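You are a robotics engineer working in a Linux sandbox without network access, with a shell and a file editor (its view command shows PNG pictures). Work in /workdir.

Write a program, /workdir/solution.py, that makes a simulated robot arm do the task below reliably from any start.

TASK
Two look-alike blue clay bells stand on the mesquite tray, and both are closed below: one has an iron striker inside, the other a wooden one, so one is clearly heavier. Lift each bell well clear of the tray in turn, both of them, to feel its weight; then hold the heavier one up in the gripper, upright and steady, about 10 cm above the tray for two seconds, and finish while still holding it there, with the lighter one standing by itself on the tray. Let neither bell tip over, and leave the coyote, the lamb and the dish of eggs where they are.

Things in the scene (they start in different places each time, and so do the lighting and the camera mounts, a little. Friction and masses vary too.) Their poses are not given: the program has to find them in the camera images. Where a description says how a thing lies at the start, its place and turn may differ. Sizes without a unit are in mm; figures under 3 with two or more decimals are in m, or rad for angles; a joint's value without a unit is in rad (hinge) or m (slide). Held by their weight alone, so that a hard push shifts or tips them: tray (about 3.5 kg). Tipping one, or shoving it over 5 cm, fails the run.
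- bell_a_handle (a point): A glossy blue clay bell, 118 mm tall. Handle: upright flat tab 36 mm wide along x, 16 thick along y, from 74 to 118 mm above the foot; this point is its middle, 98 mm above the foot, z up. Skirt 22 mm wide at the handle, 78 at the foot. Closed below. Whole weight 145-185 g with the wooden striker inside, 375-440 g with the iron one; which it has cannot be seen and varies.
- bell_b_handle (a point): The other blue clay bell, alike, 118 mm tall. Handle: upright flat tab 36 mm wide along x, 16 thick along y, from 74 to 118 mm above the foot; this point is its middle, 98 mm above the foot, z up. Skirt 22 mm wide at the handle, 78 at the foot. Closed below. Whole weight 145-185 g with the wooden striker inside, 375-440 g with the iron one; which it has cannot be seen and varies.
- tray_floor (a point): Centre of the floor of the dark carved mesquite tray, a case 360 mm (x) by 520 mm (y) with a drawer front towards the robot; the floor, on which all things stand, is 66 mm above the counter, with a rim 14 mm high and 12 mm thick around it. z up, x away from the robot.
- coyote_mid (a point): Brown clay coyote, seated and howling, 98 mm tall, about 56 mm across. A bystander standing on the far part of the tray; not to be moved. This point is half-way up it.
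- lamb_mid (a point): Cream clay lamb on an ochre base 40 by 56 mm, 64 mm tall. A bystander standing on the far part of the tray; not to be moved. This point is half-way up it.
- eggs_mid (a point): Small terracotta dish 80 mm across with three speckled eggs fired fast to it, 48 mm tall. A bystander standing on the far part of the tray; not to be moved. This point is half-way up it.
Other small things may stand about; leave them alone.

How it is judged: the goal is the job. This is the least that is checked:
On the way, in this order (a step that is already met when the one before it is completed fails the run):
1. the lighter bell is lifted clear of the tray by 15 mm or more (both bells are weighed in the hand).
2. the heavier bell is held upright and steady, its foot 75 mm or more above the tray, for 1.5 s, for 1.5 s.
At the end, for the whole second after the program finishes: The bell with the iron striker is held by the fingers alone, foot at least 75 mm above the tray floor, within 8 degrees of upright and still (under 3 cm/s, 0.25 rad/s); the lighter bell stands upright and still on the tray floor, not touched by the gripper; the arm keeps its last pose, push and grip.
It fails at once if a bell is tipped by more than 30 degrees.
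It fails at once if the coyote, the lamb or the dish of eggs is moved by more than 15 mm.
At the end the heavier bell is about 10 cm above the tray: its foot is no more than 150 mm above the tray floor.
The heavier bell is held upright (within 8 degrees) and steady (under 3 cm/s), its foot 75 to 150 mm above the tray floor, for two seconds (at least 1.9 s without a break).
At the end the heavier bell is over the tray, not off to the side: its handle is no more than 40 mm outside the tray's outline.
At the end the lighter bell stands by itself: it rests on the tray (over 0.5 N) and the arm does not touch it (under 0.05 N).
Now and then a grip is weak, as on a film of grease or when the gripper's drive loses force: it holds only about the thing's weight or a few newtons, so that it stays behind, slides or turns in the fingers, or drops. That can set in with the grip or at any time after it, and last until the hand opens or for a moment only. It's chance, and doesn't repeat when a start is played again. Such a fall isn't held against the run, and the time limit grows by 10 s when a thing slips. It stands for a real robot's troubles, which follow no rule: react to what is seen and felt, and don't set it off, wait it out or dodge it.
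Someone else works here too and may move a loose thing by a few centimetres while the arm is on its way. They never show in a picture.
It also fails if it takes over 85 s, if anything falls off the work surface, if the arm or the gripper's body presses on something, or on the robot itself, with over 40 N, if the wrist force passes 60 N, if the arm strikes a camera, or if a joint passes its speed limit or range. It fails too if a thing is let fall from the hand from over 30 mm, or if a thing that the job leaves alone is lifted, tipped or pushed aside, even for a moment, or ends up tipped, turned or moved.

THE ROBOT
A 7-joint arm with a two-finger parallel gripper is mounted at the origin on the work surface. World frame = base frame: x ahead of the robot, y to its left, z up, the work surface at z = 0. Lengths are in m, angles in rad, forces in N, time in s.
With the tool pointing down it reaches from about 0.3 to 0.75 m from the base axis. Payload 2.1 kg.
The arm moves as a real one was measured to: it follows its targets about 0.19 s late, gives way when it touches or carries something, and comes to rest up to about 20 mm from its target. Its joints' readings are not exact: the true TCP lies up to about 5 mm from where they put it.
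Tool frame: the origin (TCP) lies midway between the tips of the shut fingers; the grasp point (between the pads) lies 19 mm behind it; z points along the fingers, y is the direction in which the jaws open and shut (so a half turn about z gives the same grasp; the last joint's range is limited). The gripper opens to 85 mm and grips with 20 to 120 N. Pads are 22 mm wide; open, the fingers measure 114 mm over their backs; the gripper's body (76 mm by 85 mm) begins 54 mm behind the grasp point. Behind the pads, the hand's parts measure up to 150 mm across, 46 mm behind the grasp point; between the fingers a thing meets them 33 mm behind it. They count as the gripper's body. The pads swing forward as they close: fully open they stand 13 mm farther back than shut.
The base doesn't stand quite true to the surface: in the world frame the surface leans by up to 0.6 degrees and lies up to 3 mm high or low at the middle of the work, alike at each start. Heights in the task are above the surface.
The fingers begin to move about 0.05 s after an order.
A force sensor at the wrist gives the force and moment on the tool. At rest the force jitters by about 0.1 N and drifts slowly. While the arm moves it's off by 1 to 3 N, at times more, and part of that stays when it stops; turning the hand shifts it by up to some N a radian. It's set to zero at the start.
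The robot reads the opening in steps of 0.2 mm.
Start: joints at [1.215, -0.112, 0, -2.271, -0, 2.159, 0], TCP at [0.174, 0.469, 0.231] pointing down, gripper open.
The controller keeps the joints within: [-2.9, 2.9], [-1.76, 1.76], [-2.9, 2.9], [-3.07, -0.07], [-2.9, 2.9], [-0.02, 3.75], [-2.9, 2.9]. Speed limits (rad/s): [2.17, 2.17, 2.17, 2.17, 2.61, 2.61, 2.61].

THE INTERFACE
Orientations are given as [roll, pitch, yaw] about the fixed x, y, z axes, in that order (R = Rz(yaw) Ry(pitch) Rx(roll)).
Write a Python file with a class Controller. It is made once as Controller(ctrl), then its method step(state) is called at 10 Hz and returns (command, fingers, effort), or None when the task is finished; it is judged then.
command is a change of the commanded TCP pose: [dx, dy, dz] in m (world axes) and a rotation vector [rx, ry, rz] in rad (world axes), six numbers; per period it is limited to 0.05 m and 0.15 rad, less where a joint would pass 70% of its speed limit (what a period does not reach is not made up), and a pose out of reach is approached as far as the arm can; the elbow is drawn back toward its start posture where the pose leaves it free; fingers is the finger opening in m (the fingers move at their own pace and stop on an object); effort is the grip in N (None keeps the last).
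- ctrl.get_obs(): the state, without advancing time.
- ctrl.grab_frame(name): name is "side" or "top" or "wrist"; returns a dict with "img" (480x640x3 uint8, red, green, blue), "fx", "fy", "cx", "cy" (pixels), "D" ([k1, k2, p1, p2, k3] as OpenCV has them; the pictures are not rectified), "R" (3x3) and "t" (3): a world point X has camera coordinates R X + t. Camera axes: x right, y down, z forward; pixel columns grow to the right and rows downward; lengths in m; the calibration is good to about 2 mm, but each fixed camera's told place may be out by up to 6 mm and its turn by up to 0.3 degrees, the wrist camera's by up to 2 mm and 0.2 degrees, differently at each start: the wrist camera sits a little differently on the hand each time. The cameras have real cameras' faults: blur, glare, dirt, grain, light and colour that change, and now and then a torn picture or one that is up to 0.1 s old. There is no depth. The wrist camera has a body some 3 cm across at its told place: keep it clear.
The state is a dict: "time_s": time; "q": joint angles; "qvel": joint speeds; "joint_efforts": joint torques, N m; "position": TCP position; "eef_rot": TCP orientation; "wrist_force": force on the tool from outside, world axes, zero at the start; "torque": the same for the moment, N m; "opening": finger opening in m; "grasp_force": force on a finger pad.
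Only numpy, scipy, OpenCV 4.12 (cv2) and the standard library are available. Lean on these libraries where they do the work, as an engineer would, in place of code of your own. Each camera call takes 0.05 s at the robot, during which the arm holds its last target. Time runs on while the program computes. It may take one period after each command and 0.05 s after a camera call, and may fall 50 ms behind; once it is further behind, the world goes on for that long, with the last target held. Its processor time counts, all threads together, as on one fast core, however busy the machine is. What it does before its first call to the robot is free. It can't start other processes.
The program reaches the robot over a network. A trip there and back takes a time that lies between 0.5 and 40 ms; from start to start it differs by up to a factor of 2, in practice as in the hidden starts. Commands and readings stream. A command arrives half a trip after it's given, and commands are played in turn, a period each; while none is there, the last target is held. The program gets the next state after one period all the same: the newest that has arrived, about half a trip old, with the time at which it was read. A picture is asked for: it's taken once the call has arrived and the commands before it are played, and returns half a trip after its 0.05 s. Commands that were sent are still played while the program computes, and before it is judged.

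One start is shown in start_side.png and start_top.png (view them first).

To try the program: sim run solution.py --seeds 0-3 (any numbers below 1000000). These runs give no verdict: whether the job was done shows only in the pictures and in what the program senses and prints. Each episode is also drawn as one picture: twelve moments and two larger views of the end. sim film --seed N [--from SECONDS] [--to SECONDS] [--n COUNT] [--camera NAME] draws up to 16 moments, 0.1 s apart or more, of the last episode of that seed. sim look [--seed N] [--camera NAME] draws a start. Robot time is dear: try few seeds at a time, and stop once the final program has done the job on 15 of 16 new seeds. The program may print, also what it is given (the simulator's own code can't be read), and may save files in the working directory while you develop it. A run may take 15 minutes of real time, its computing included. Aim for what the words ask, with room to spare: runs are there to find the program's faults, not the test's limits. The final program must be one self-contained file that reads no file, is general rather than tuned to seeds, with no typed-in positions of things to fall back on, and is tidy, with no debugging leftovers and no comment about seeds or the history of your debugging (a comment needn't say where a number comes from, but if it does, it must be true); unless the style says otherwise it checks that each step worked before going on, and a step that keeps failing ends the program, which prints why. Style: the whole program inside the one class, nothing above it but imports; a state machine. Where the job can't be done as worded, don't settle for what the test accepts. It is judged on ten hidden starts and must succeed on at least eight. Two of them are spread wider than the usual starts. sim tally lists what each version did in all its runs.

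View /workdir/start_side.png

View /workdir/start_top.png

```bash
cd /workdir; ls -la; sim --help; sim run --help; sim look --help; sim film --help; nproc; python3 -V
```

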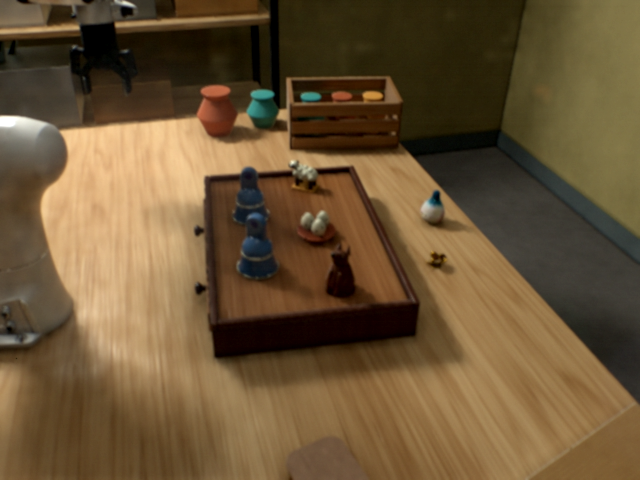

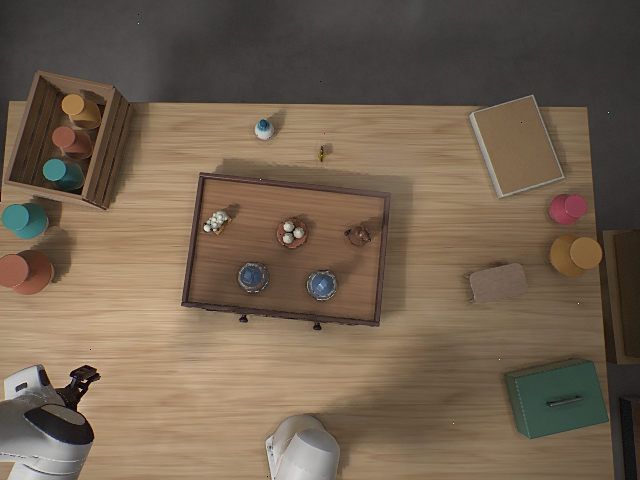

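```text
total 736
drwxr-xr-x  3 agent agent   4096 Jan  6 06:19 .
drwxr-xr-x 23 root  root    4096 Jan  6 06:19 ..
drwxr-xr-x  2 agent agent   4096 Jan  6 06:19 pics
-rw-r--r--  1 agent agent 345886 Jan  1  1970 start_side.png
-rw-r--r--  1 agent agent 389478 Jan  1  1970 start_top.png
usage: sim [-h] {run,look,film,tally} ...

positional arguments:
  {run,look,film,tally}

options:
  -h, --help            show this help message and exit
usage: sim run [-h] [--seeds SEEDS] [--film] program

positional arguments:
  program

options:
  -h, --help     show this help message and exit
  --seeds SEEDS
  --film
usage: sim look [-h] [--seed SEED] [--camera CAMERA]

options:
  -h, --help       show this help message and exit
  --seed SEED
  --camera CAMERA
usage: sim film [-h] [--seed SEED] [--from START] [--to STOP] [--n N]
                [--camera CAMERA]

options:
  -h, --help       show this help message and exit
  --seed SEED
  --from START
  --to STOP
  --n N
  --camera CAMERA
4
Python 3.13.15
```

```bash
cd /workdir; for s in 1 2 3 4 5 6; do sim look --seed $s --camera top; done; sim look --seed 1 --camera wrist;  sim look --seed 1; ls pics; python3 -c "import cv2, scipy, numpy; print(cv2.__version__, scipy.__version__, numpy.__version__)"; python3 -c "import matplotlib"
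```

```text
picture: /workdir/pics/look_1.png
picture: /workdir/pics/look_2.png
picture: /workdir/pics/look_3.png
picture: /workdir/pics/look_4.png
picture: /workdir/pics/look_5.png
picture: /workdir/pics/look_6.png
picture: /workdir/pics/look_7.png
picture: /workdir/pics/look_8.png
look_1.png
look_2.png
look_3.png
look_4.png
look_5.png
look_6.png
look_7.png
look_8.png
4.12.0 1.16.1 2.3.5
Traceback (most recent call last):
  File "<string>", line 1, in <module>
    import matplotlib
ModuleNotFoundError: No module named 'matplotlib'
```

```bash
cd /workdir; python3 -c "
import cv2, numpy as np
ims=[cv2.imread(f'pics/look_{i}.png') for i in range(1,9)]
print([i.shape for i in ims])
cv2.imwrite('m.png', np.vstack([np.hstack(ims[0:3]),np.hstack(ims[3:6])]))
"
```

View /workdir/m.png

View /workdir/pics/look_7.png

View /workdir/pics/look_8.png

```text
[(480, 640, 3), (480, 640, 3), (480, 640, 3), (480, 640, 3), (480, 640, 3), (480, 640, 3), (480, 640, 3), (480, 640, 3)]
```

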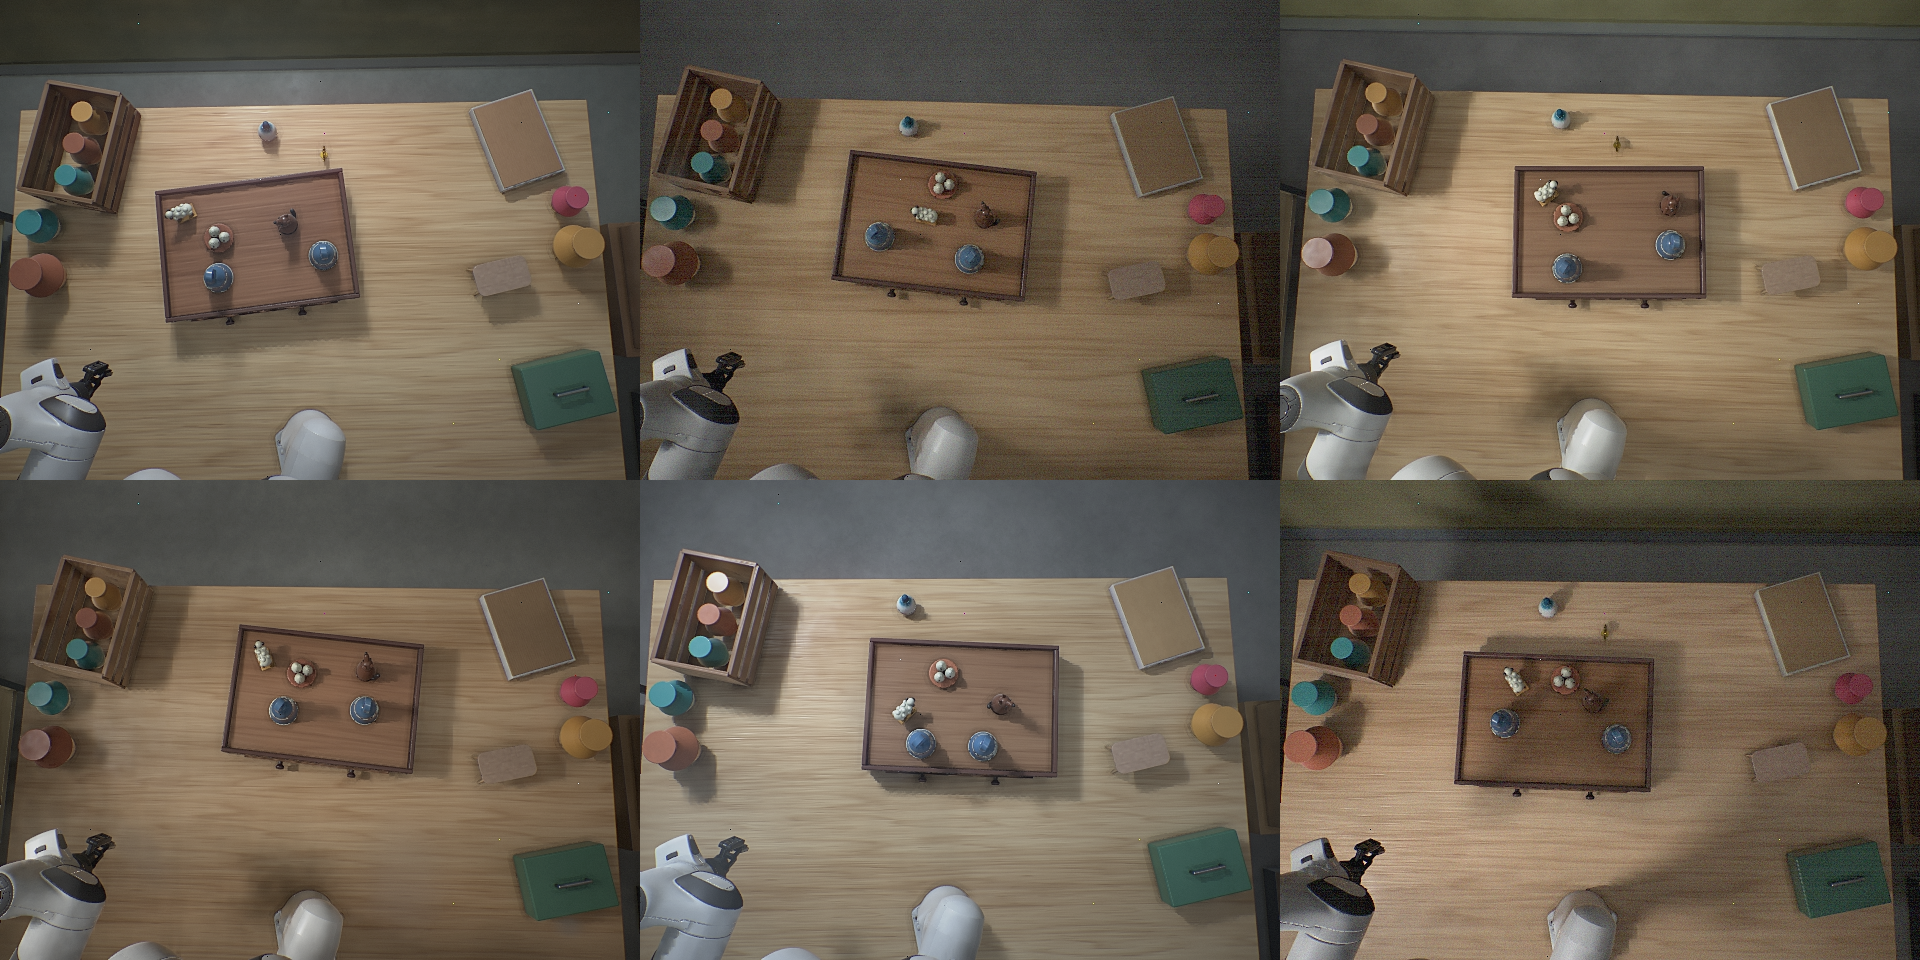

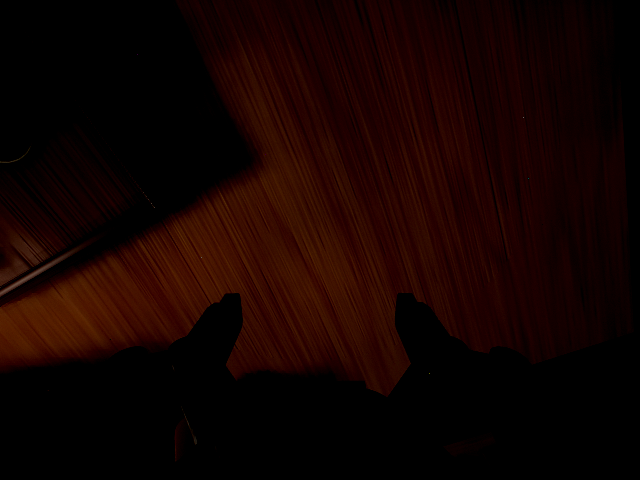

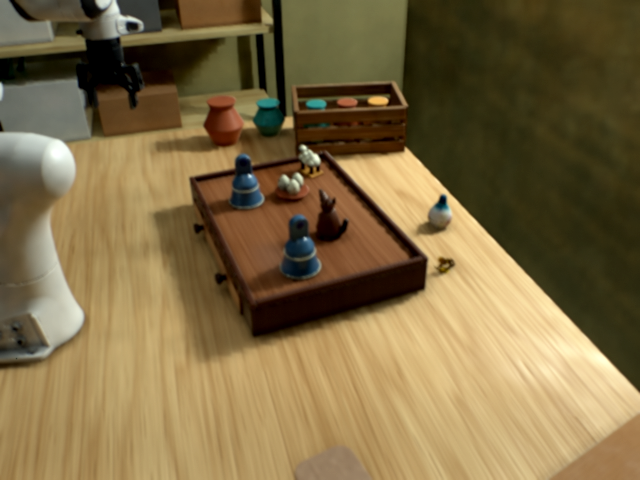

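```bash
cd /workdir; mkdir -p dat; cat > probe.py <<'E'
import numpy as np, cv2, pickle, time
from scipy.spatial.transform import Rotation as Ro
class Controller:
    def __init__(s,ctrl):
        s.c=ctrl; s.g=s.run(); s.fr=[]; s.log=[]; s.tag=str(int(time.time()*10)%1000000)
    def step(s,st):
        s.st=st; s.log.append((st, getattr(s,'cp',None)))
        return next(s.g,None)
    def grab(s,n):
        f=s.c.grab_frame(n); f['name']=n; f['st']=s.c.get_obs(); s.fr.append(f); return f
    def go(s,p,R,T,wait=10):
        p0=s.cp.copy(); R0=s.cR; rv=(R*R0.inv()).as_rotvec(); n=int(T*10)
        for i in range(1,n+1):
            u=i/n; u=u**3*(10-15*u+6*u*u)
            pn=p0+(p-p0)*u; Rn=Ro.from_rotvec(rv*u)*R0
            d=np.r_[pn-s.cp,(Rn*s.cR.inv()).as_rotvec()]; s.cp=pn; s.cR=Rn
            yield d,0.085,None
        for i in range(wait): yield np.zeros(6),0.085,None
        print('t',s.st['time_s'],'err',np.round((np.array(s.st['position'])-p)*1000,1),np.round((Ro.from_euler('xyz',s.st['eef_rot'])*R.inv()).as_rotvec(),4),np.round(s.st['wrist_force'],2),np.round(s.st['q'],2))
    def run(s):
        print(s.tag,s.st)
        np.set_printoptions(precision=4,suppress=True)
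        for n in ['top','side','wrist']*2:
            f=s.grab(n)
        for f in s.fr[:3]: print({k:v for k,v in f.items() if k not in('img','st')}, -f['R'].T@f['t'])
        s.cp=np.array(s.st['position']); s.cR=Ro.from_euler('xyz',s.st['eef_rot'])
        f=s.fr[2]; print('cam in tool',s.cR.inv().apply(-f['R'].T@f['t']-s.cp), s.cR.inv().as_matrix()@f['R'].T)
        f=s.fr[0]; im=cv2.GaussianBlur(f['img'],(0,0),1.5).astype(float)
        m=((im[...,2]-im[...,0])>12)&(im[...,2]>im[...,1]*1.1)
        n,l,stt,c=cv2.connectedComponentsWithStats(m.astype(np.uint8))
        B=[]
        for i in range(1,n):
            K=np.array([[f['fx'],0,f['cx']],[0,f['fy'],f['cy']],[0,0,1]])
            u=cv2.undistortPoints(c[i].reshape(1,1,2),K,np.array(f['D'])).ravel()
            d=f['R'].T@np.r_[u,1]; o=-f['R'].T@f['t']; P=o+d*(0.11-o[2])/d[2]
            if stt[i,4]>150 and .3<P[0]<.7 and abs(P[1])<.35: B.append(P); print(P,stt[i])
        B.sort(key=lambda p:-p[1])
        D=lambda y: Ro.from_euler('xyz',[np.pi,0,y])
        yield from s.go(s.cp+[0,0,.07],s.cR,.8,0)
        for k,P in enumerate(B[:2]):
            for (z,y,dx,T) in [(.30,0,-.03,2.5),(.23,0,0,1),(.23,.8 if k else -.8,0,1.5)]:
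                yield from s.go(np.array([P[0]+dx,P[1],z]),D(y),T)
                s.grab('wrist'); s.grab('wrist'); s.grab('side'); s.grab('top')
        pickle.dump((s.fr,s.log),open(f'/workdir/dat/p{s.tag}.pkl','wb'))
E
sim run probe.py --seeds 1-2; ls dat
```

```text
seed 1: ran (19.69 s)
  peaks (forces smoothed over 0.04 s; joint_speed as a share of its limit): {'wrist_N': 1.1, 'joint_speed': 0.37}
  printed:
    164512 {'time_s': 0.0, 'q': array([ 1.21500300e+00, -1.08730923e-01,  3.25395673e-06, -2.27599935e+00,
            4.90646830e-06,  2.15900551e+00, -7.63749432e-06]), 'qvel': array([-7.31414422e-04,  3.24104541e-04,  6.72099751e-04,  1.11074558e-03,
            7.78227606e-04,  4.01791625e-04,  1.52364728e-05]), 'joint_efforts': array([ 2.22036843e-01, -2.70273823e+01,  1.74021220e-01,  2.34068620e+01,
            5.93805469e-01,  2.74109296e+00,  8.01767569e-03]), 'position': array([0.17327158, 0.46628259, 0.22751981]), 'eef_rot': array([-3.14158888,  0.00826292,  1.21501114]), 'wrist_force': array([0., 0., 0.]), 'torque': array([ 0.00349508, -0.00799659,  0.00236587]), 'grasp_force': 0.0, 'opening': 0.085434}
    {'fx': 457.9666666666667, 'fy': 457.9666666666667, 'cx': 319.5, 'cy': 239.5, 'D': array([0., 0., 0., 0., 0.]), 'R': array([[-0.02  , -0.9998, -0.0045],
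           [-0.9896,  0.0204, -0.1427],
           [ 0.1428,  0.0016, -0.9898]]), 't': array([-0.0175,  0.5303,  1.2401]), 'name': 'top'} [ 0.3474 -0.0303  1.303 ]
    {'fx': 606.0, 'fy': 605.3199999999999, 'cx': 311.15333333333336, 'cy': 223.03333333333333, 'D': array([0., 0., 0., 0., 0.]), 'R': array([[ 0.964 , -0.2655, -0.0142],
           [-0.1541, -0.5144, -0.8436],
           [ 0.2167,  0.8154, -0.5368]]), 't': array([-0.5047,  0.1894,  1.1387]), 'name': 'side'} [ 0.269  -0.9651  0.7638]
    {'fx': 268.5133333333333, 'fy': 268.5133333333333, 'cx': 319.5, 'cy': 239.5, 'D': array([0., 0., 0., 0., 0.]), 'R': array([[-0.9375,  0.348 , -0.0005],
           [ 0.3308,  0.8916,  0.3092],
           [ 0.108 ,  0.2897, -0.951 ]]), 't': array([ 0.001 , -0.5112,  0.2241]), 'name': 'wrist'} [0.1459 0.3905 0.3711]
    cam in tool [-0.0817  0.0007 -0.143 ] [[-0.0004  0.9484  0.3171]
     [-1.     -0.0005  0.0004]
     [ 0.0005 -0.3171  0.9484]]
    [ 0.4849 -0.0345  0.11  ] [312 243  21  21 349]
    [0.432  0.2412 0.11  ] [205 264  26  23 435]
    t 1.1167 err [  1.1   2.9 -14.2] [ 0.0083 -0.0031  0.    ] [-0.24 -0.02  0.7 ] [ 1.22 -0.16  0.   -2.19  0.    2.03 -0.  ]
    t 4.6167 err [-5.1 -1.2 -3.5] [-0.0028 -0.0005  0.0125] [-0.56  0.15 -0.15] [ 0.7  -0.28 -0.14 -2.27 -0.05  1.99  0.57]
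    t 6.8333 err [-3.2 -2.1 -1.9] [-0.0251  0.0035 -0.0082] [-0.7   0.13  0.07] [ 0.61 -0.12 -0.09 -2.29 -0.04  2.15  0.55]
    t 9.5417 err [-2.9 -2.7 -1.6] [-0.0238  0.0043  0.0186] [-0.68  0.46  0.09] [ 0.54 -0.12 -0.02 -2.29 -0.03  2.15  1.31]
    t 13.2583 err [-0.2  1.7 -3.8] [-0.0126 -0.0111 -0.008 ] [-0.43  0.23  0.07] [ 0.16 -0.32 -0.21 -2.31 -0.09  2.01  0.01]
    t 15.4667 err [-5.3  1.5 -2.2] [-0.0143  0.0147 -0.0075] [-0.36  0.06  0.16] [ 0.06 -0.16 -0.11 -2.32 -0.04  2.16 -0.03]
    t 18.1833 err [-5.3  1.6 -2. ] [-0.0081  0.0142 -0.0076] [-0.15  0.18  0.23] [ 0.03 -0.16 -0.09 -2.32 -0.03  2.16 -0.84]
seed 2: ran (19.69 s)
  peaks (forces smoothed over 0.04 s; joint_speed as a share of its limit): {'wrist_N': 1.1, 'joint_speed': 0.37}
  printed:
    164512 {'time_s': 0.0, 'q': array([ 1.21502749e+00, -1.08730300e-01,  1.49590928e-05, -2.27598293e+00,
           -1.48940733e-05,  2.15902011e+00,  4.49133575e-06]), 'qvel': array([ 3.07535315e-04,  6.04733601e-04,  3.34201037e-04, -1.04899829e-05,
            6.91401033e-04,  4.29087980e-05, -2.02180824e-04]), 'joint_efforts': array([ 2.19136145e-01, -2.70448492e+01,  1.45580169e-01,  2.33840019e+01,
            5.82067584e-01,  2.73507581e+00, -1.22677564e-02]), 'position': array([0.17326214, 0.46629792, 0.22752814]), 'eef_rot': array([3.14157867, 0.00823253, 1.21504612]), 'wrist_force': array([0., 0., 0.]), 'torque': array([ 0.00088022,  0.00459219, -0.00250108]), 'grasp_force': 0.0, 'opening': 0.085434}
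    {'fx': 457.9666666666667, 'fy': 457.9666666666667, 'cx': 319.5, 'cy': 239.5, 'D': array([0., 0., 0., 0., 0.]), 'R': array([[ 0.0143, -0.9996,  0.0259],
           [-0.9903, -0.0177, -0.1379],
           [ 0.1383, -0.0237, -0.9901]]), 't': array([-0.0524,  0.5354,  1.2456]), 'name': 'top'} [ 0.3587 -0.0134  1.3085]
    {'fx': 606.0, 'fy': 605.3199999999999, 'cx': 311.15333333333336, 'cy': 223.03333333333333, 'D': array([0., 0., 0., 0., 0.]), 'R': array([[ 0.9643, -0.2639,  0.021 ],
           [-0.1296, -0.5396, -0.8319],
           [ 0.2309,  0.7995, -0.5546]]), 't': array([-0.5258,  0.1691,  1.1428]), 'name': 'side'} [ 0.2651 -0.9612  0.7855]
    {'fx': 268.5133333333333, 'fy': 268.5133333333333, 'cx': 319.5, 'cy': 239.5, 'D': array([0., 0., 0., 0., 0.]), 'R': array([[-0.9375,  0.348 , -0.0005],
           [ 0.3308,  0.8916,  0.3092],
           [ 0.108 ,  0.2897, -0.951 ]]), 't': array([ 0.001 , -0.5112,  0.2241]), 'name': 'wrist'} [0.1459 0.3905 0.3711]
    cam in tool [-0.0817  0.0007 -0.1429] [[-0.0003  0.9484  0.317 ]
     [-1.     -0.0005  0.0003]
     [ 0.0005 -0.317   0.9484]]
    [0.5355 0.178  0.11  ] [228 225  18  19 258]
    [ 0.4801 -0.0666  0.11  ] [318 247  22  20 302]
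    t 1.1167 err [  1.1   2.8 -14.2] [ 0.0083 -0.0031 -0.    ] [ 0.22 -0.22  1.27] [ 1.21 -0.16 -0.   -2.19 -0.    2.03 -0.  ]
    t 4.6167 err [-2.7 -1.6 -3.8] [-0.0106 -0.0136  0.0159] [ 0.07 -0.22  0.36] [ 0.56 -0.08 -0.21 -2.06 -0.03  1.99  0.35]
    t 6.8333 err [-6.4 -1.9 -3.8] [-0.0225  0.0074 -0.0081] [-0.08 -0.22  0.1 ] [ 0.45  0.07 -0.12 -2.06 -0.01  2.12  0.34]
    t 9.5417 err [-6.1 -1.7 -3.6] [-0.0185  0.0083  0.0165] [-0.21 -0.4  -0.1 ] [ 0.4   0.07 -0.07 -2.06 -0.01  2.12  1.12]
    t 13.2583 err [ 5.2  1.9 -3.4] [-0.0086 -0.0022 -0.0099] [-0.2   0.07  0.15] [ 0.05 -0.3  -0.17 -2.29 -0.06  2.   -0.08]
    t 15.4667 err [-5.3  2.  -2.3] [-0.0126  0.0159 -0.0075] [-0.14 -0.07  0.22] [-0.03 -0.16 -0.09 -2.33 -0.03  2.16 -0.1 ]
    t 18.1833 err [-5.3  2.  -2.3] [-0.0067  0.0151 -0.0075] [ 0.04 -0.17  0.11] [-0.05 -0.16 -0.08 -2.33 -0.03  2.16 -0.91]
seed 1 drawn, picture: /workdir/pics/film_2_1.png
seed 2 drawn, picture: /workdir/pics/film_2_2.png
2 run
p164512.pkl
```

```bash
cd /workdir; cat > v.py <<'E'
import pickle,sys,cv2,numpy as np
fr,log=pickle.load(open(sys.argv[1],'rb'))
w=[f['img'][...,::-1] for f in fr if f['name']=='wrist'][::2]
w=w[1:]
while len(w)%3: w.append(w[0]*0)
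cv2.imwrite('m.png',np.vstack([np.hstack(w[i:i+3]) for i in range(0,len(w),3)]))
E
python3 v.py dat/p164512.pkl
```

View /workdir/m.png

View /workdir/pics/film_2_1.png

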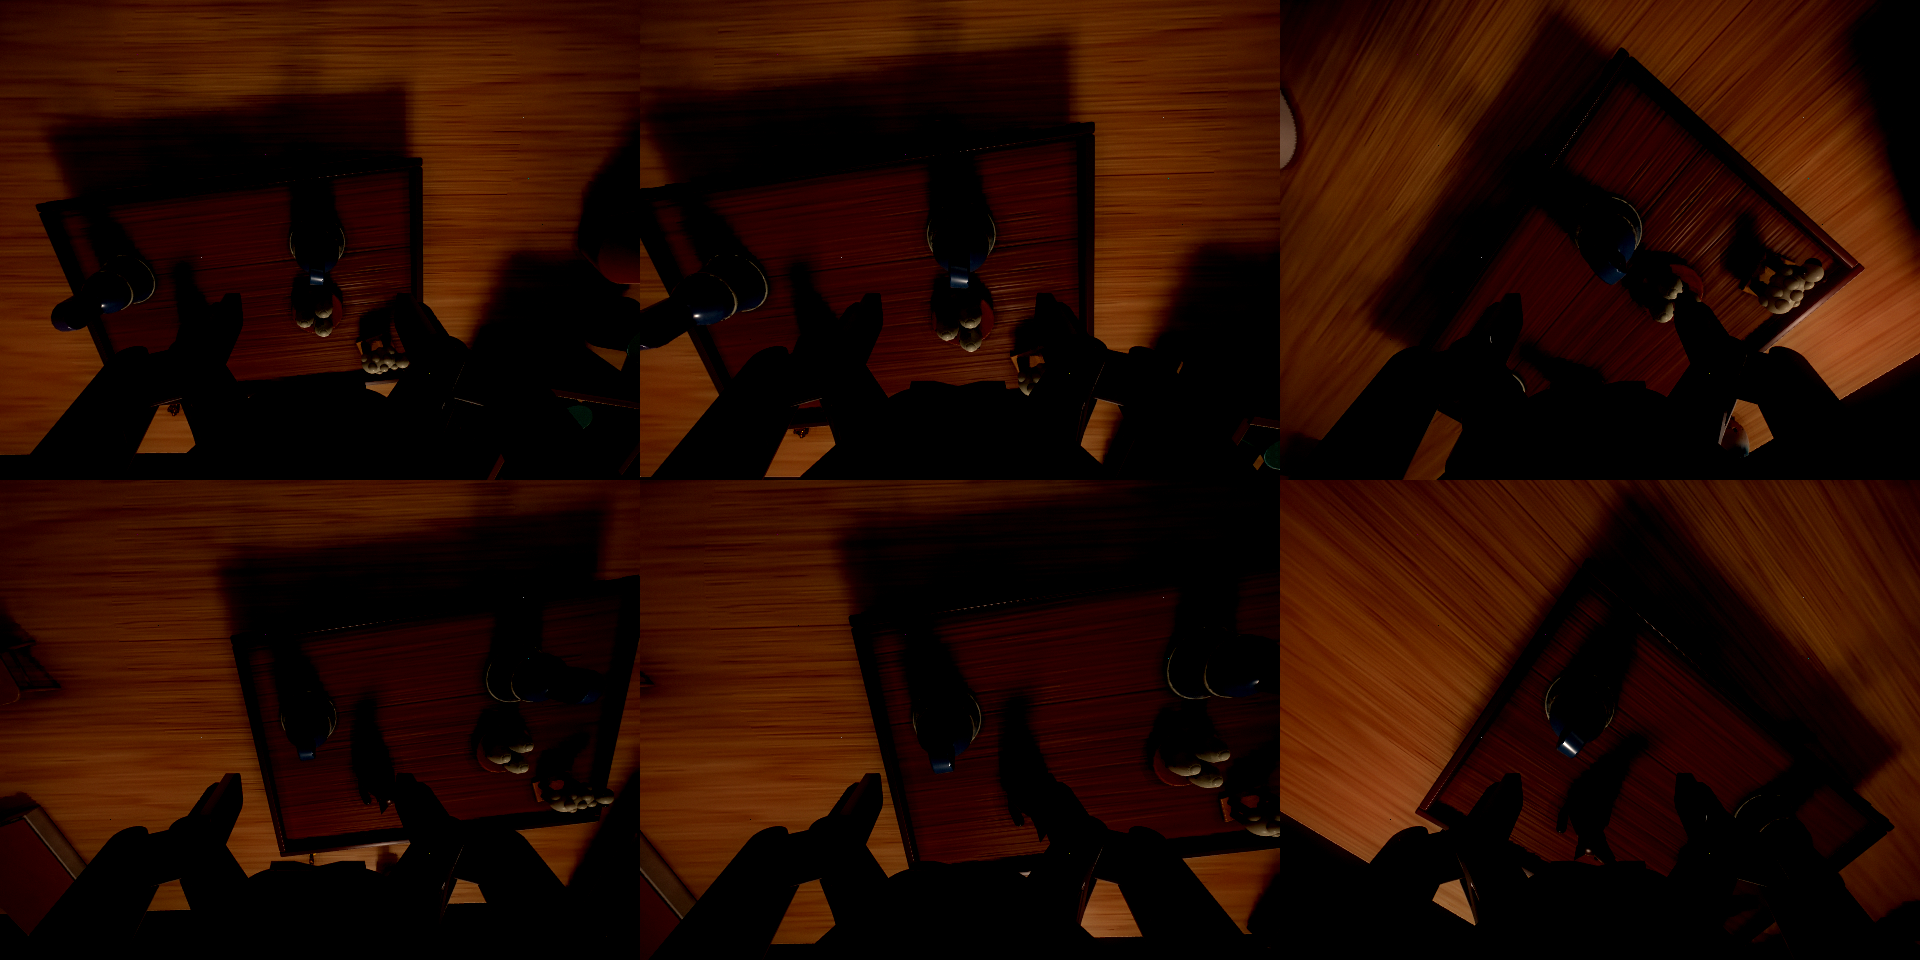

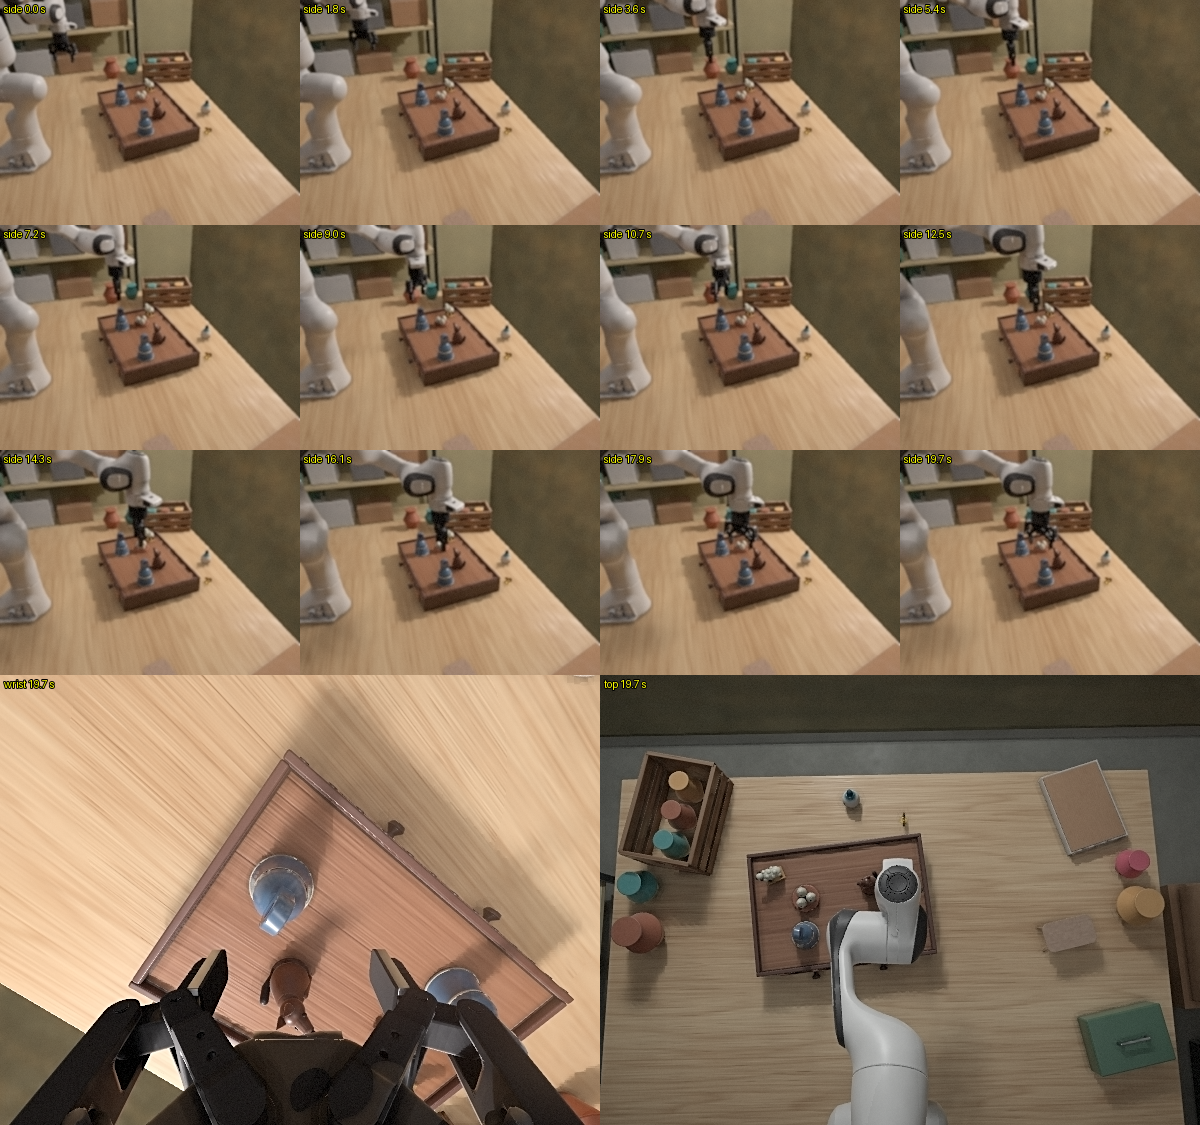

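```bash
cd /workdir; cat > mont.py <<'E'
import sys,cv2,numpy as np
c=int(sys.argv[1]); sc=float(sys.argv[2]); w=[cv2.resize(cv2.imread(p),None,fx=sc,fy=sc,interpolation=cv2.INTER_AREA) for p in sys.argv[3:]]
while len(w)%c: w.append(w[0]*0)
cv2.imwrite('m.png',np.vstack([np.hstack(w[i:i+c]) for i in range(0,len(w),c)]))
E
L=$(for s in 0 2 3 4 5 6 7 8 9 10 11 12; do sim look --seed $s --camera wrist | cut -d' ' -f2; done); python3 mont.py 4 0.7 $L; cp m.png m1.png
L=$(for s in 0 2 3 4 5 6 7 8 9 10 11 12; do sim look --seed $s --camera side | cut -d' ' -f2; done); python3 mont.py 4 0.7 $L
```

View /workdir/m1.png

View /workdir/m.png

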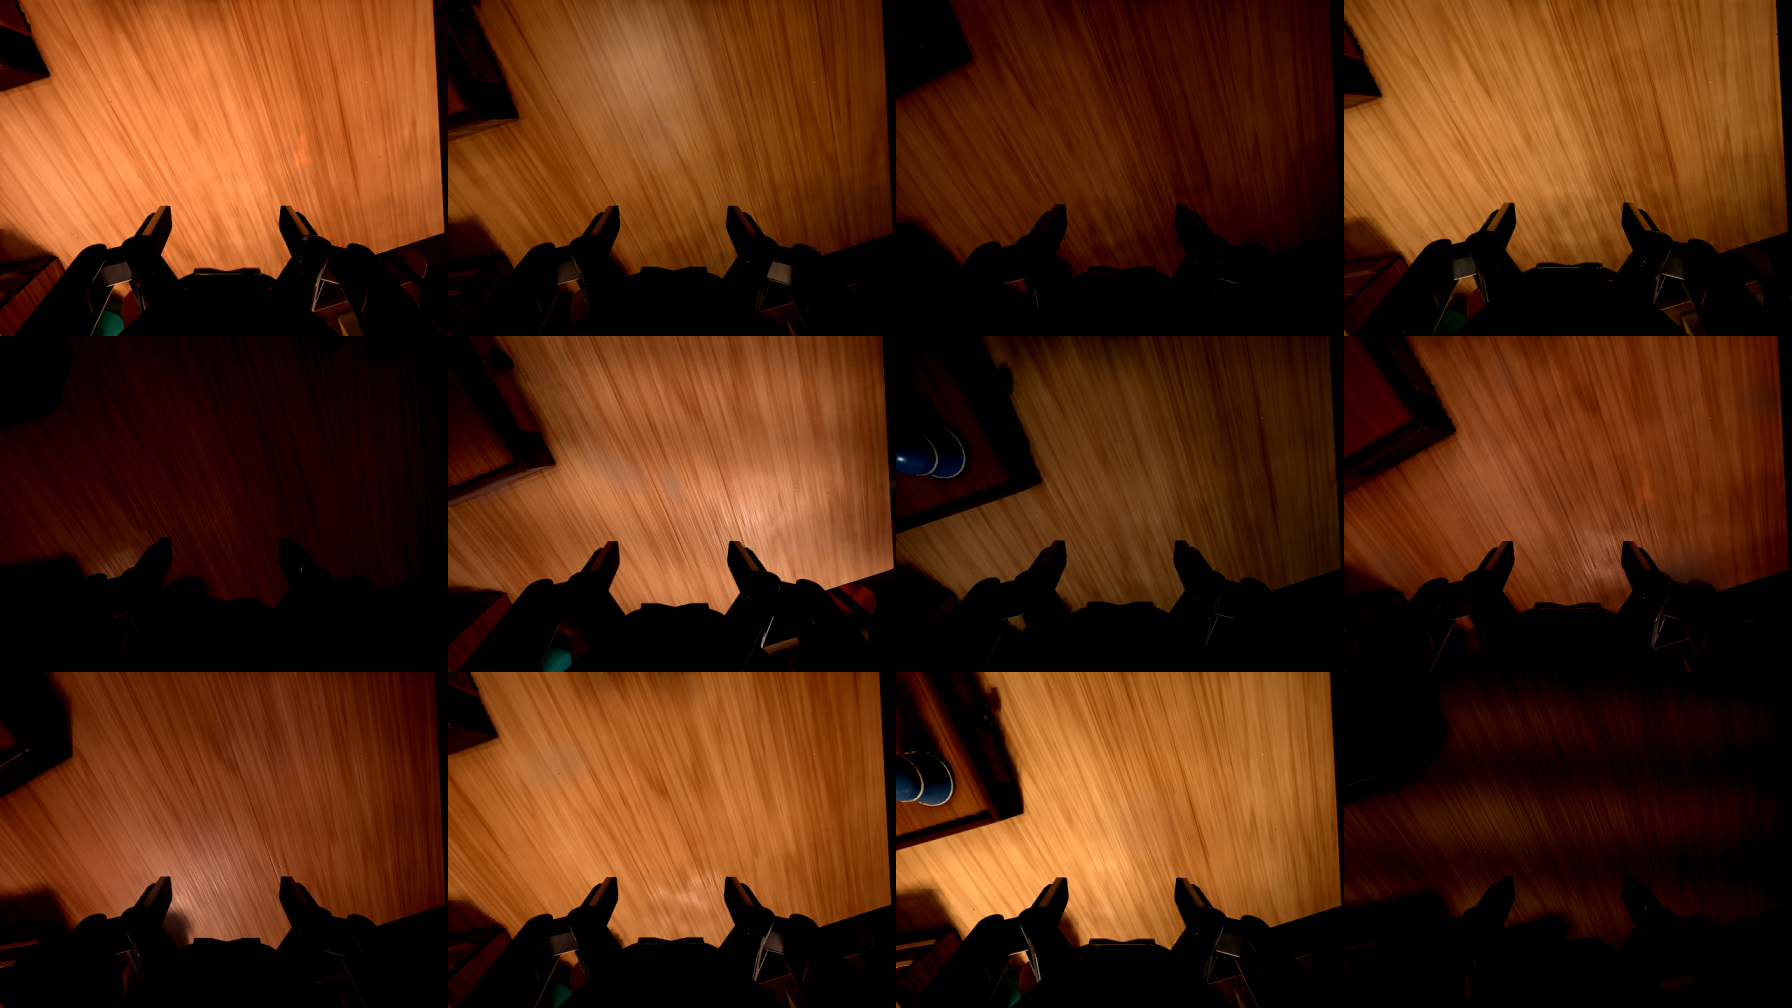

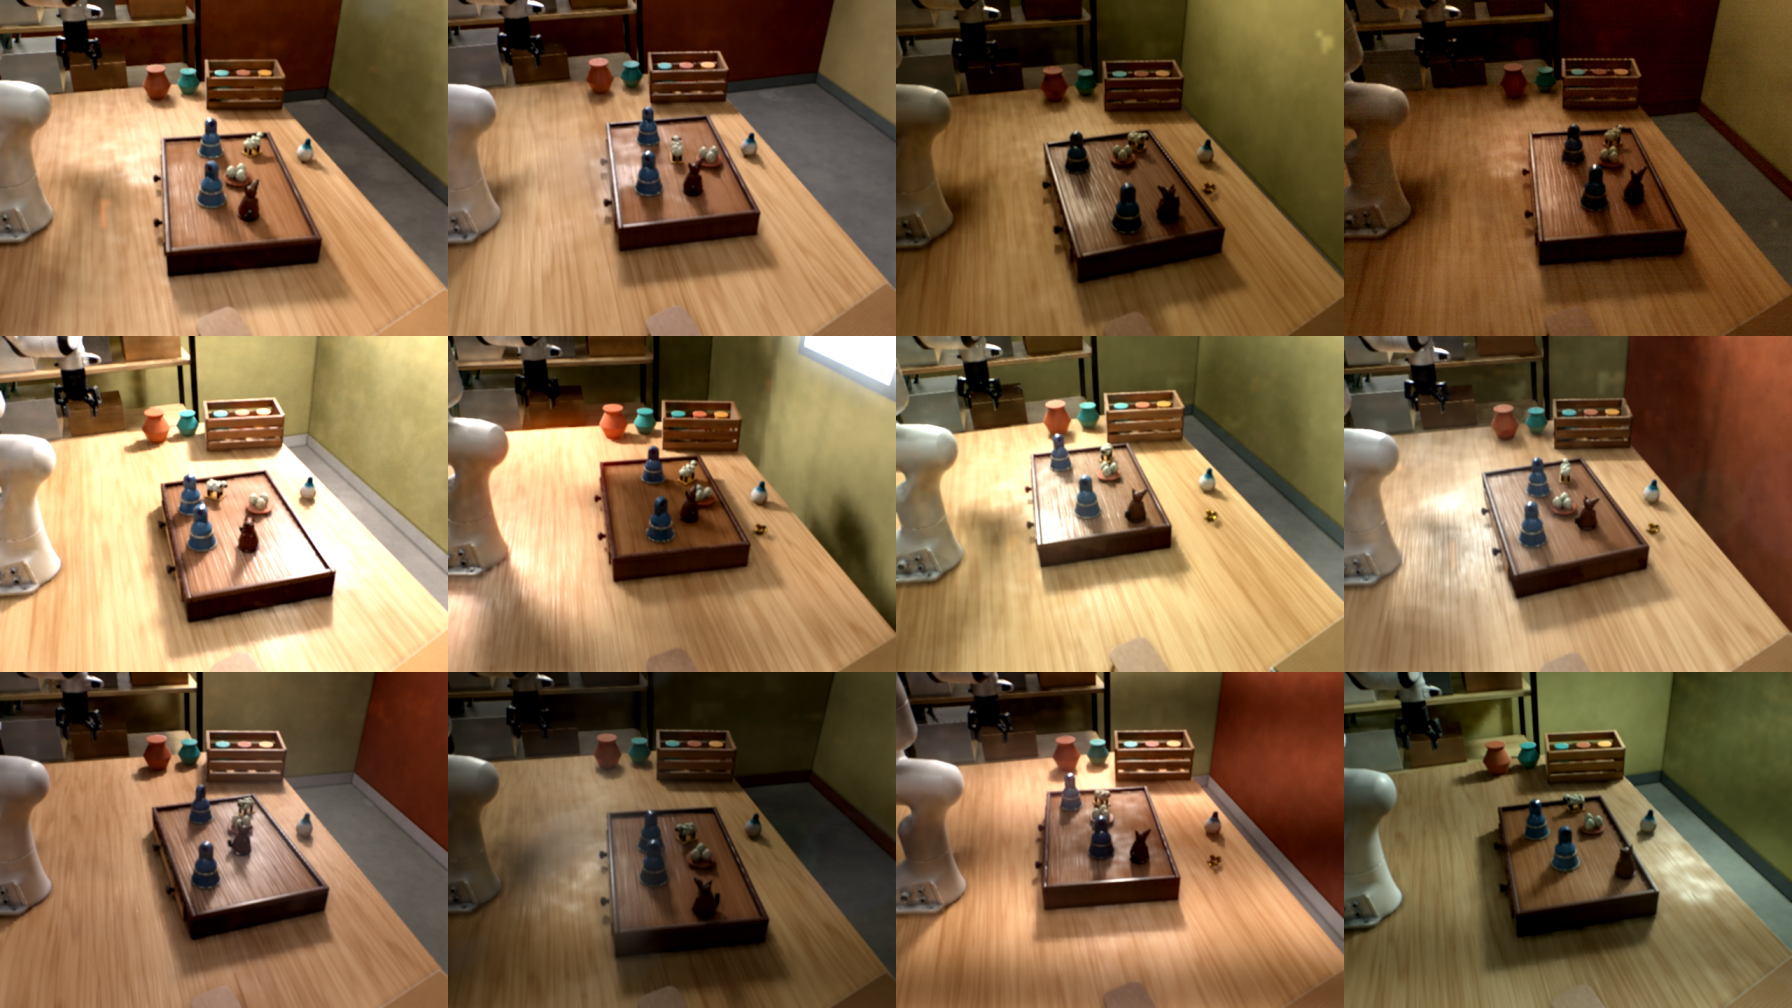

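```bash
cd /workdir; cat > v2.py <<'E'
import pickle,sys,cv2,numpy as np
fr,log=pickle.load(open(sys.argv[1],'rb'))
w=[f['img'][...,::-1] for f in fr if f['name']=='wrist'][::2]
w=[(255*(x[140:400,180:460]/255.)**.35).astype(np.uint8) for x in w[1:]]
w=[cv2.resize(x,None,fx=2.2,fy=2.2,interpolation=cv2.INTER_CUBIC) for x in w]
while len(w)%3: w.append(w[0]*0)
cv2.imwrite('m.png',np.vstack([np.hstack(w[i:i+3]) for i in range(0,len(w),3)]))
T=[]
for i,cs in zip(range(1,7),[[(218,277),(322,255)],[(239,236),(329,259)],[(287,268),(391,244)],[(283,230),(364,230)],[(281,264),(343,266)],[(224,243),(336,259)]]):
    im=cv2.imread(f'pics/look_{i}.png')
    for x,y in cs: T.append(cv2.resize(im[y-22:y+22,x-22:x+22],None,fx=8,fy=8,interpolation=cv2.INTER_CUBIC))
cv2.imwrite('m1.png',np.vstack([np.hstack(T[i:i+4]) for i in range(0,12,4)]))
E
python3 v2.py dat/p164512.pkl
```

View /workdir/m1.png

View /workdir/m.png

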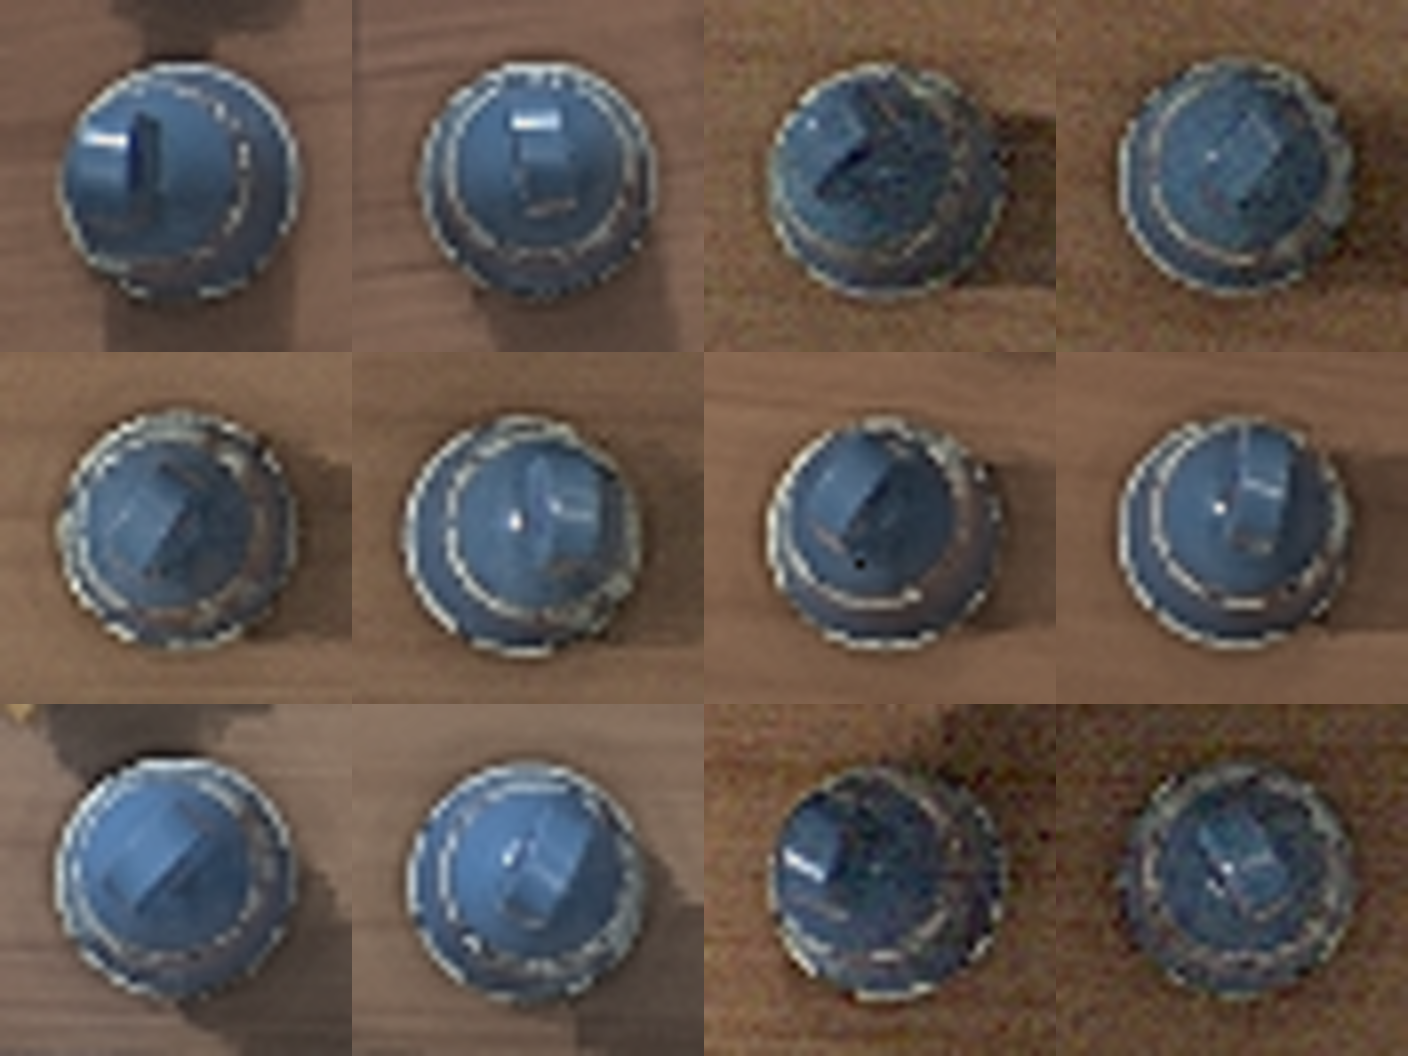

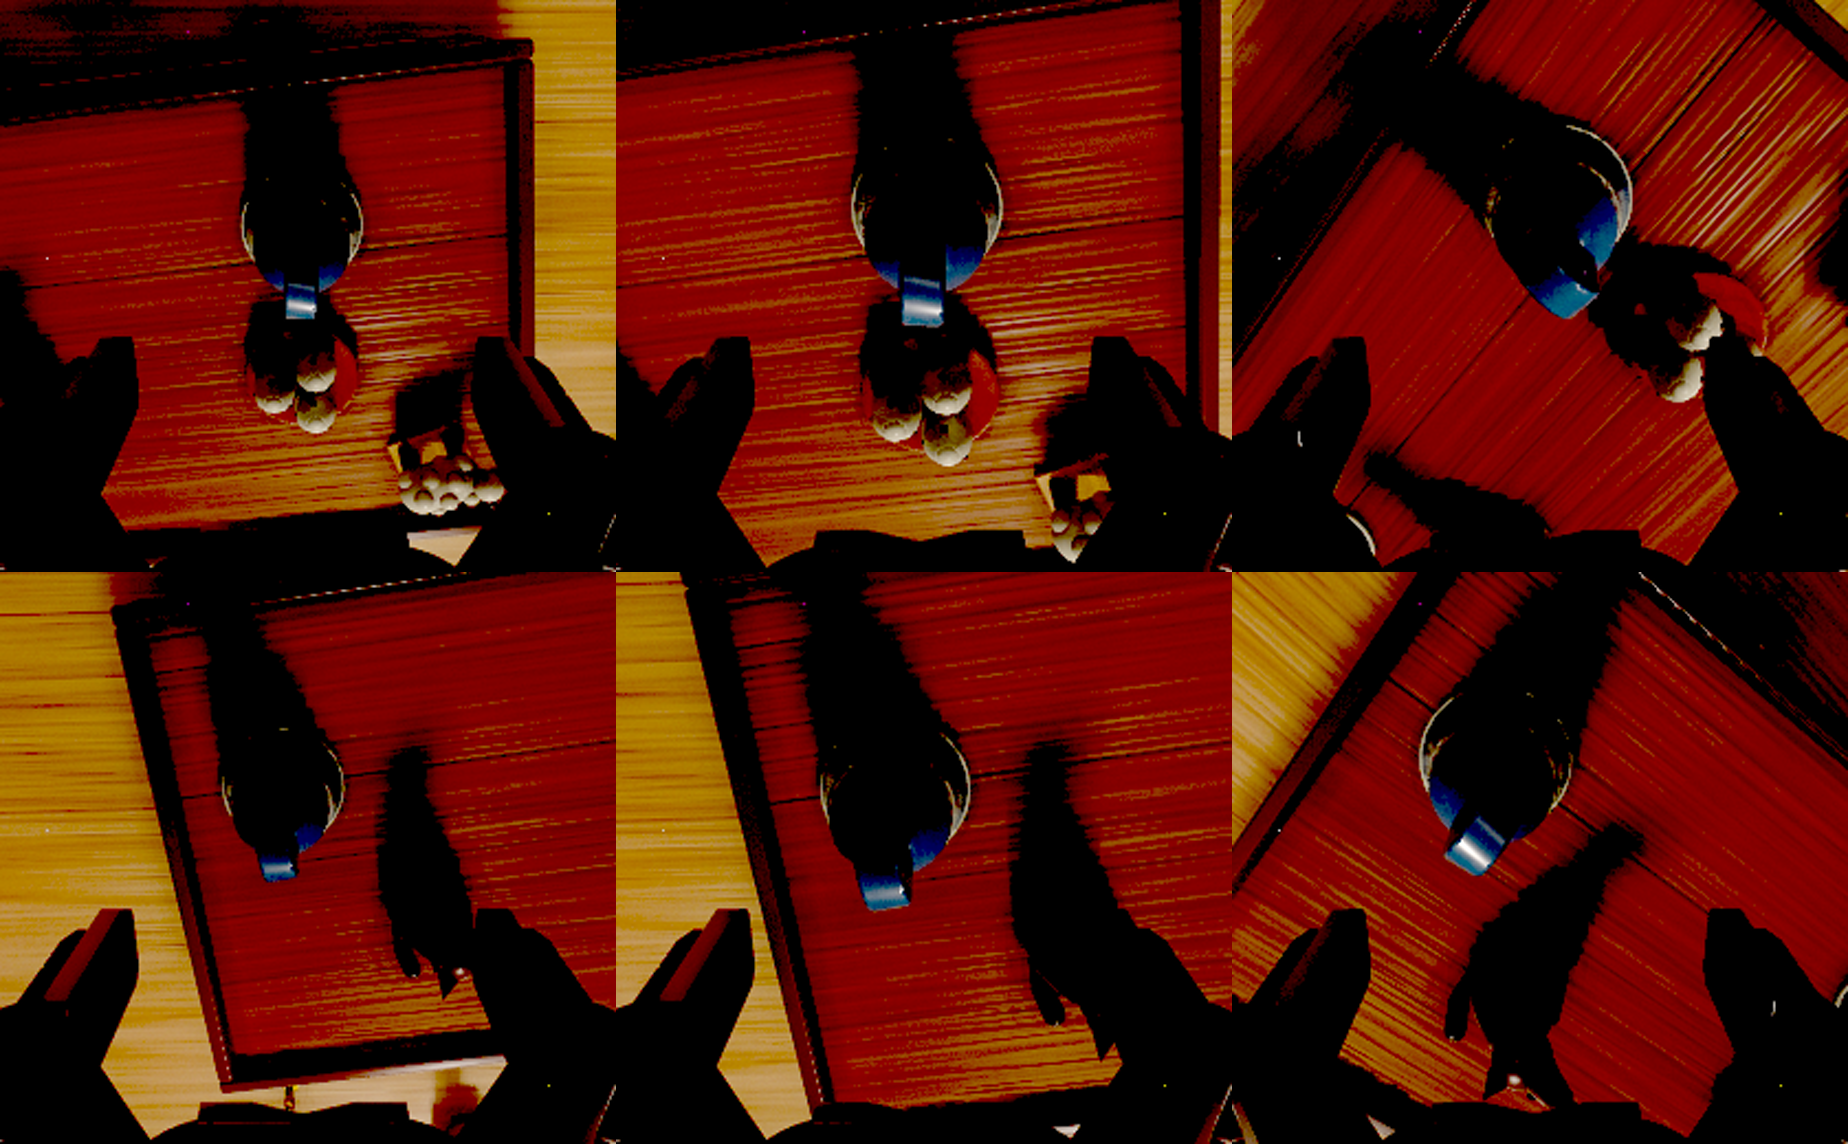

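```bash
cd /workdir; mv dat/p164512.pkl dat/a1.pkl; python3 - <<'E'
s=open('probe.py').read()
s=s.replace("print(s.tag,s.st)","pass").replace("for f in s.fr[:3]: print","for f in []: print").replace("f=s.fr[2]; print('cam in tool',","f=s.fr[2]; ('cam in tool',")
s=s.replace("[(.30,0,-.03,2.5),(.23,0,0,1),(.23,.8 if k else -.8,0,1.5)]","[(.22,0,0,2.0),(.165,0,0,.8),(.22,.5,-.04,1.0)]")
s=s.replace("D(y),T)","D(y),T,6)")
s=s.replace("f'/workdir/dat/p{s.tag}.pkl'","f'/workdir/dat/p{B[0][0]:.4f}.pkl'")
s=s.replace("(0.11-o[2])","(0.10-o[2])").replace(">12)&(im[...,2]>im[...,1]*1.1)",">5)&(im[...,2]>im[...,1]*1.03)").replace("stt[i,4]>150","stt[i,4]>200")
open('probe.py','w').write(s)
E
for s in 0 3 5 12 6; do sim run probe.py --seeds $s | grep -v '^    t '; mv dat/p0*.pkl dat/a$s.pkl; done
```

```text
seed 0: ran (14.91 s)
  peaks (forces smoothed over 0.04 s; joint_speed as a share of its limit): {'wrist_N': 1.36, 'joint_speed': 0.33}
  printed:
    [0.5399 0.1304 0.1   ] [246 223  15  24 275]
    [ 0.4881 -0.1077  0.1   ] [333 242  25  25 479]
seed 0 drawn, picture: /workdir/pics/film_3_0.png
1 run
seed 3: ran (15.01 s)
  peaks (forces smoothed over 0.04 s; joint_speed as a share of its limit): {'wrist_N': 1.28, 'joint_speed': 0.34}
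  printed:
    [ 0.495  -0.2001  0.1   ] [376 233  26  25 485]
    [0.4278 0.0744 0.1   ] [274 257  22  22 359]
seed 3 drawn, picture: /workdir/pics/film_4_3.png
1 run
seed 5: ran (15.06 s, 0.06 s of it while the program computed)
  peaks (forces smoothed over 0.04 s; joint_speed as a share of its limit): {'wrist_N': 1.35, 'joint_speed': 0.33}
  printed:
    [0.453  0.0643 0.1   ] [266 249  29  29 619]
    [ 0.4438 -0.0969  0.1   ] [328 252  28  28 610]
seed 5 drawn, picture: /workdir/pics/film_5_5.png
1 run
seed 12: ran (14.97 s)
  peaks (forces smoothed over 0.04 s; joint_speed as a share of its limit): {'wrist_N': 1.3, 'joint_speed': 0.33}
  printed:
    [ 0.521  -0.0567  0.1   ] [314 229  25  22 422]
    [0.4812 0.1094 0.1   ] [251 244  23  22 402]
seed 12 drawn, picture: /workdir/pics/film_6_12.png
1 run
seed 6: ran (14.89 s)
  peaks (forces smoothed over 0.04 s; joint_speed as a share of its limit): {'wrist_N': 1.15, 'joint_speed': 0.33}
  printed:
    [0.5134 0.2134 0.1   ] [211 233  21  23 365]
    [ 0.4786 -0.0894  0.1   ] [326 248  21  21 343]
seed 6 drawn, picture: /workdir/pics/film_7_6.png
1 run
```

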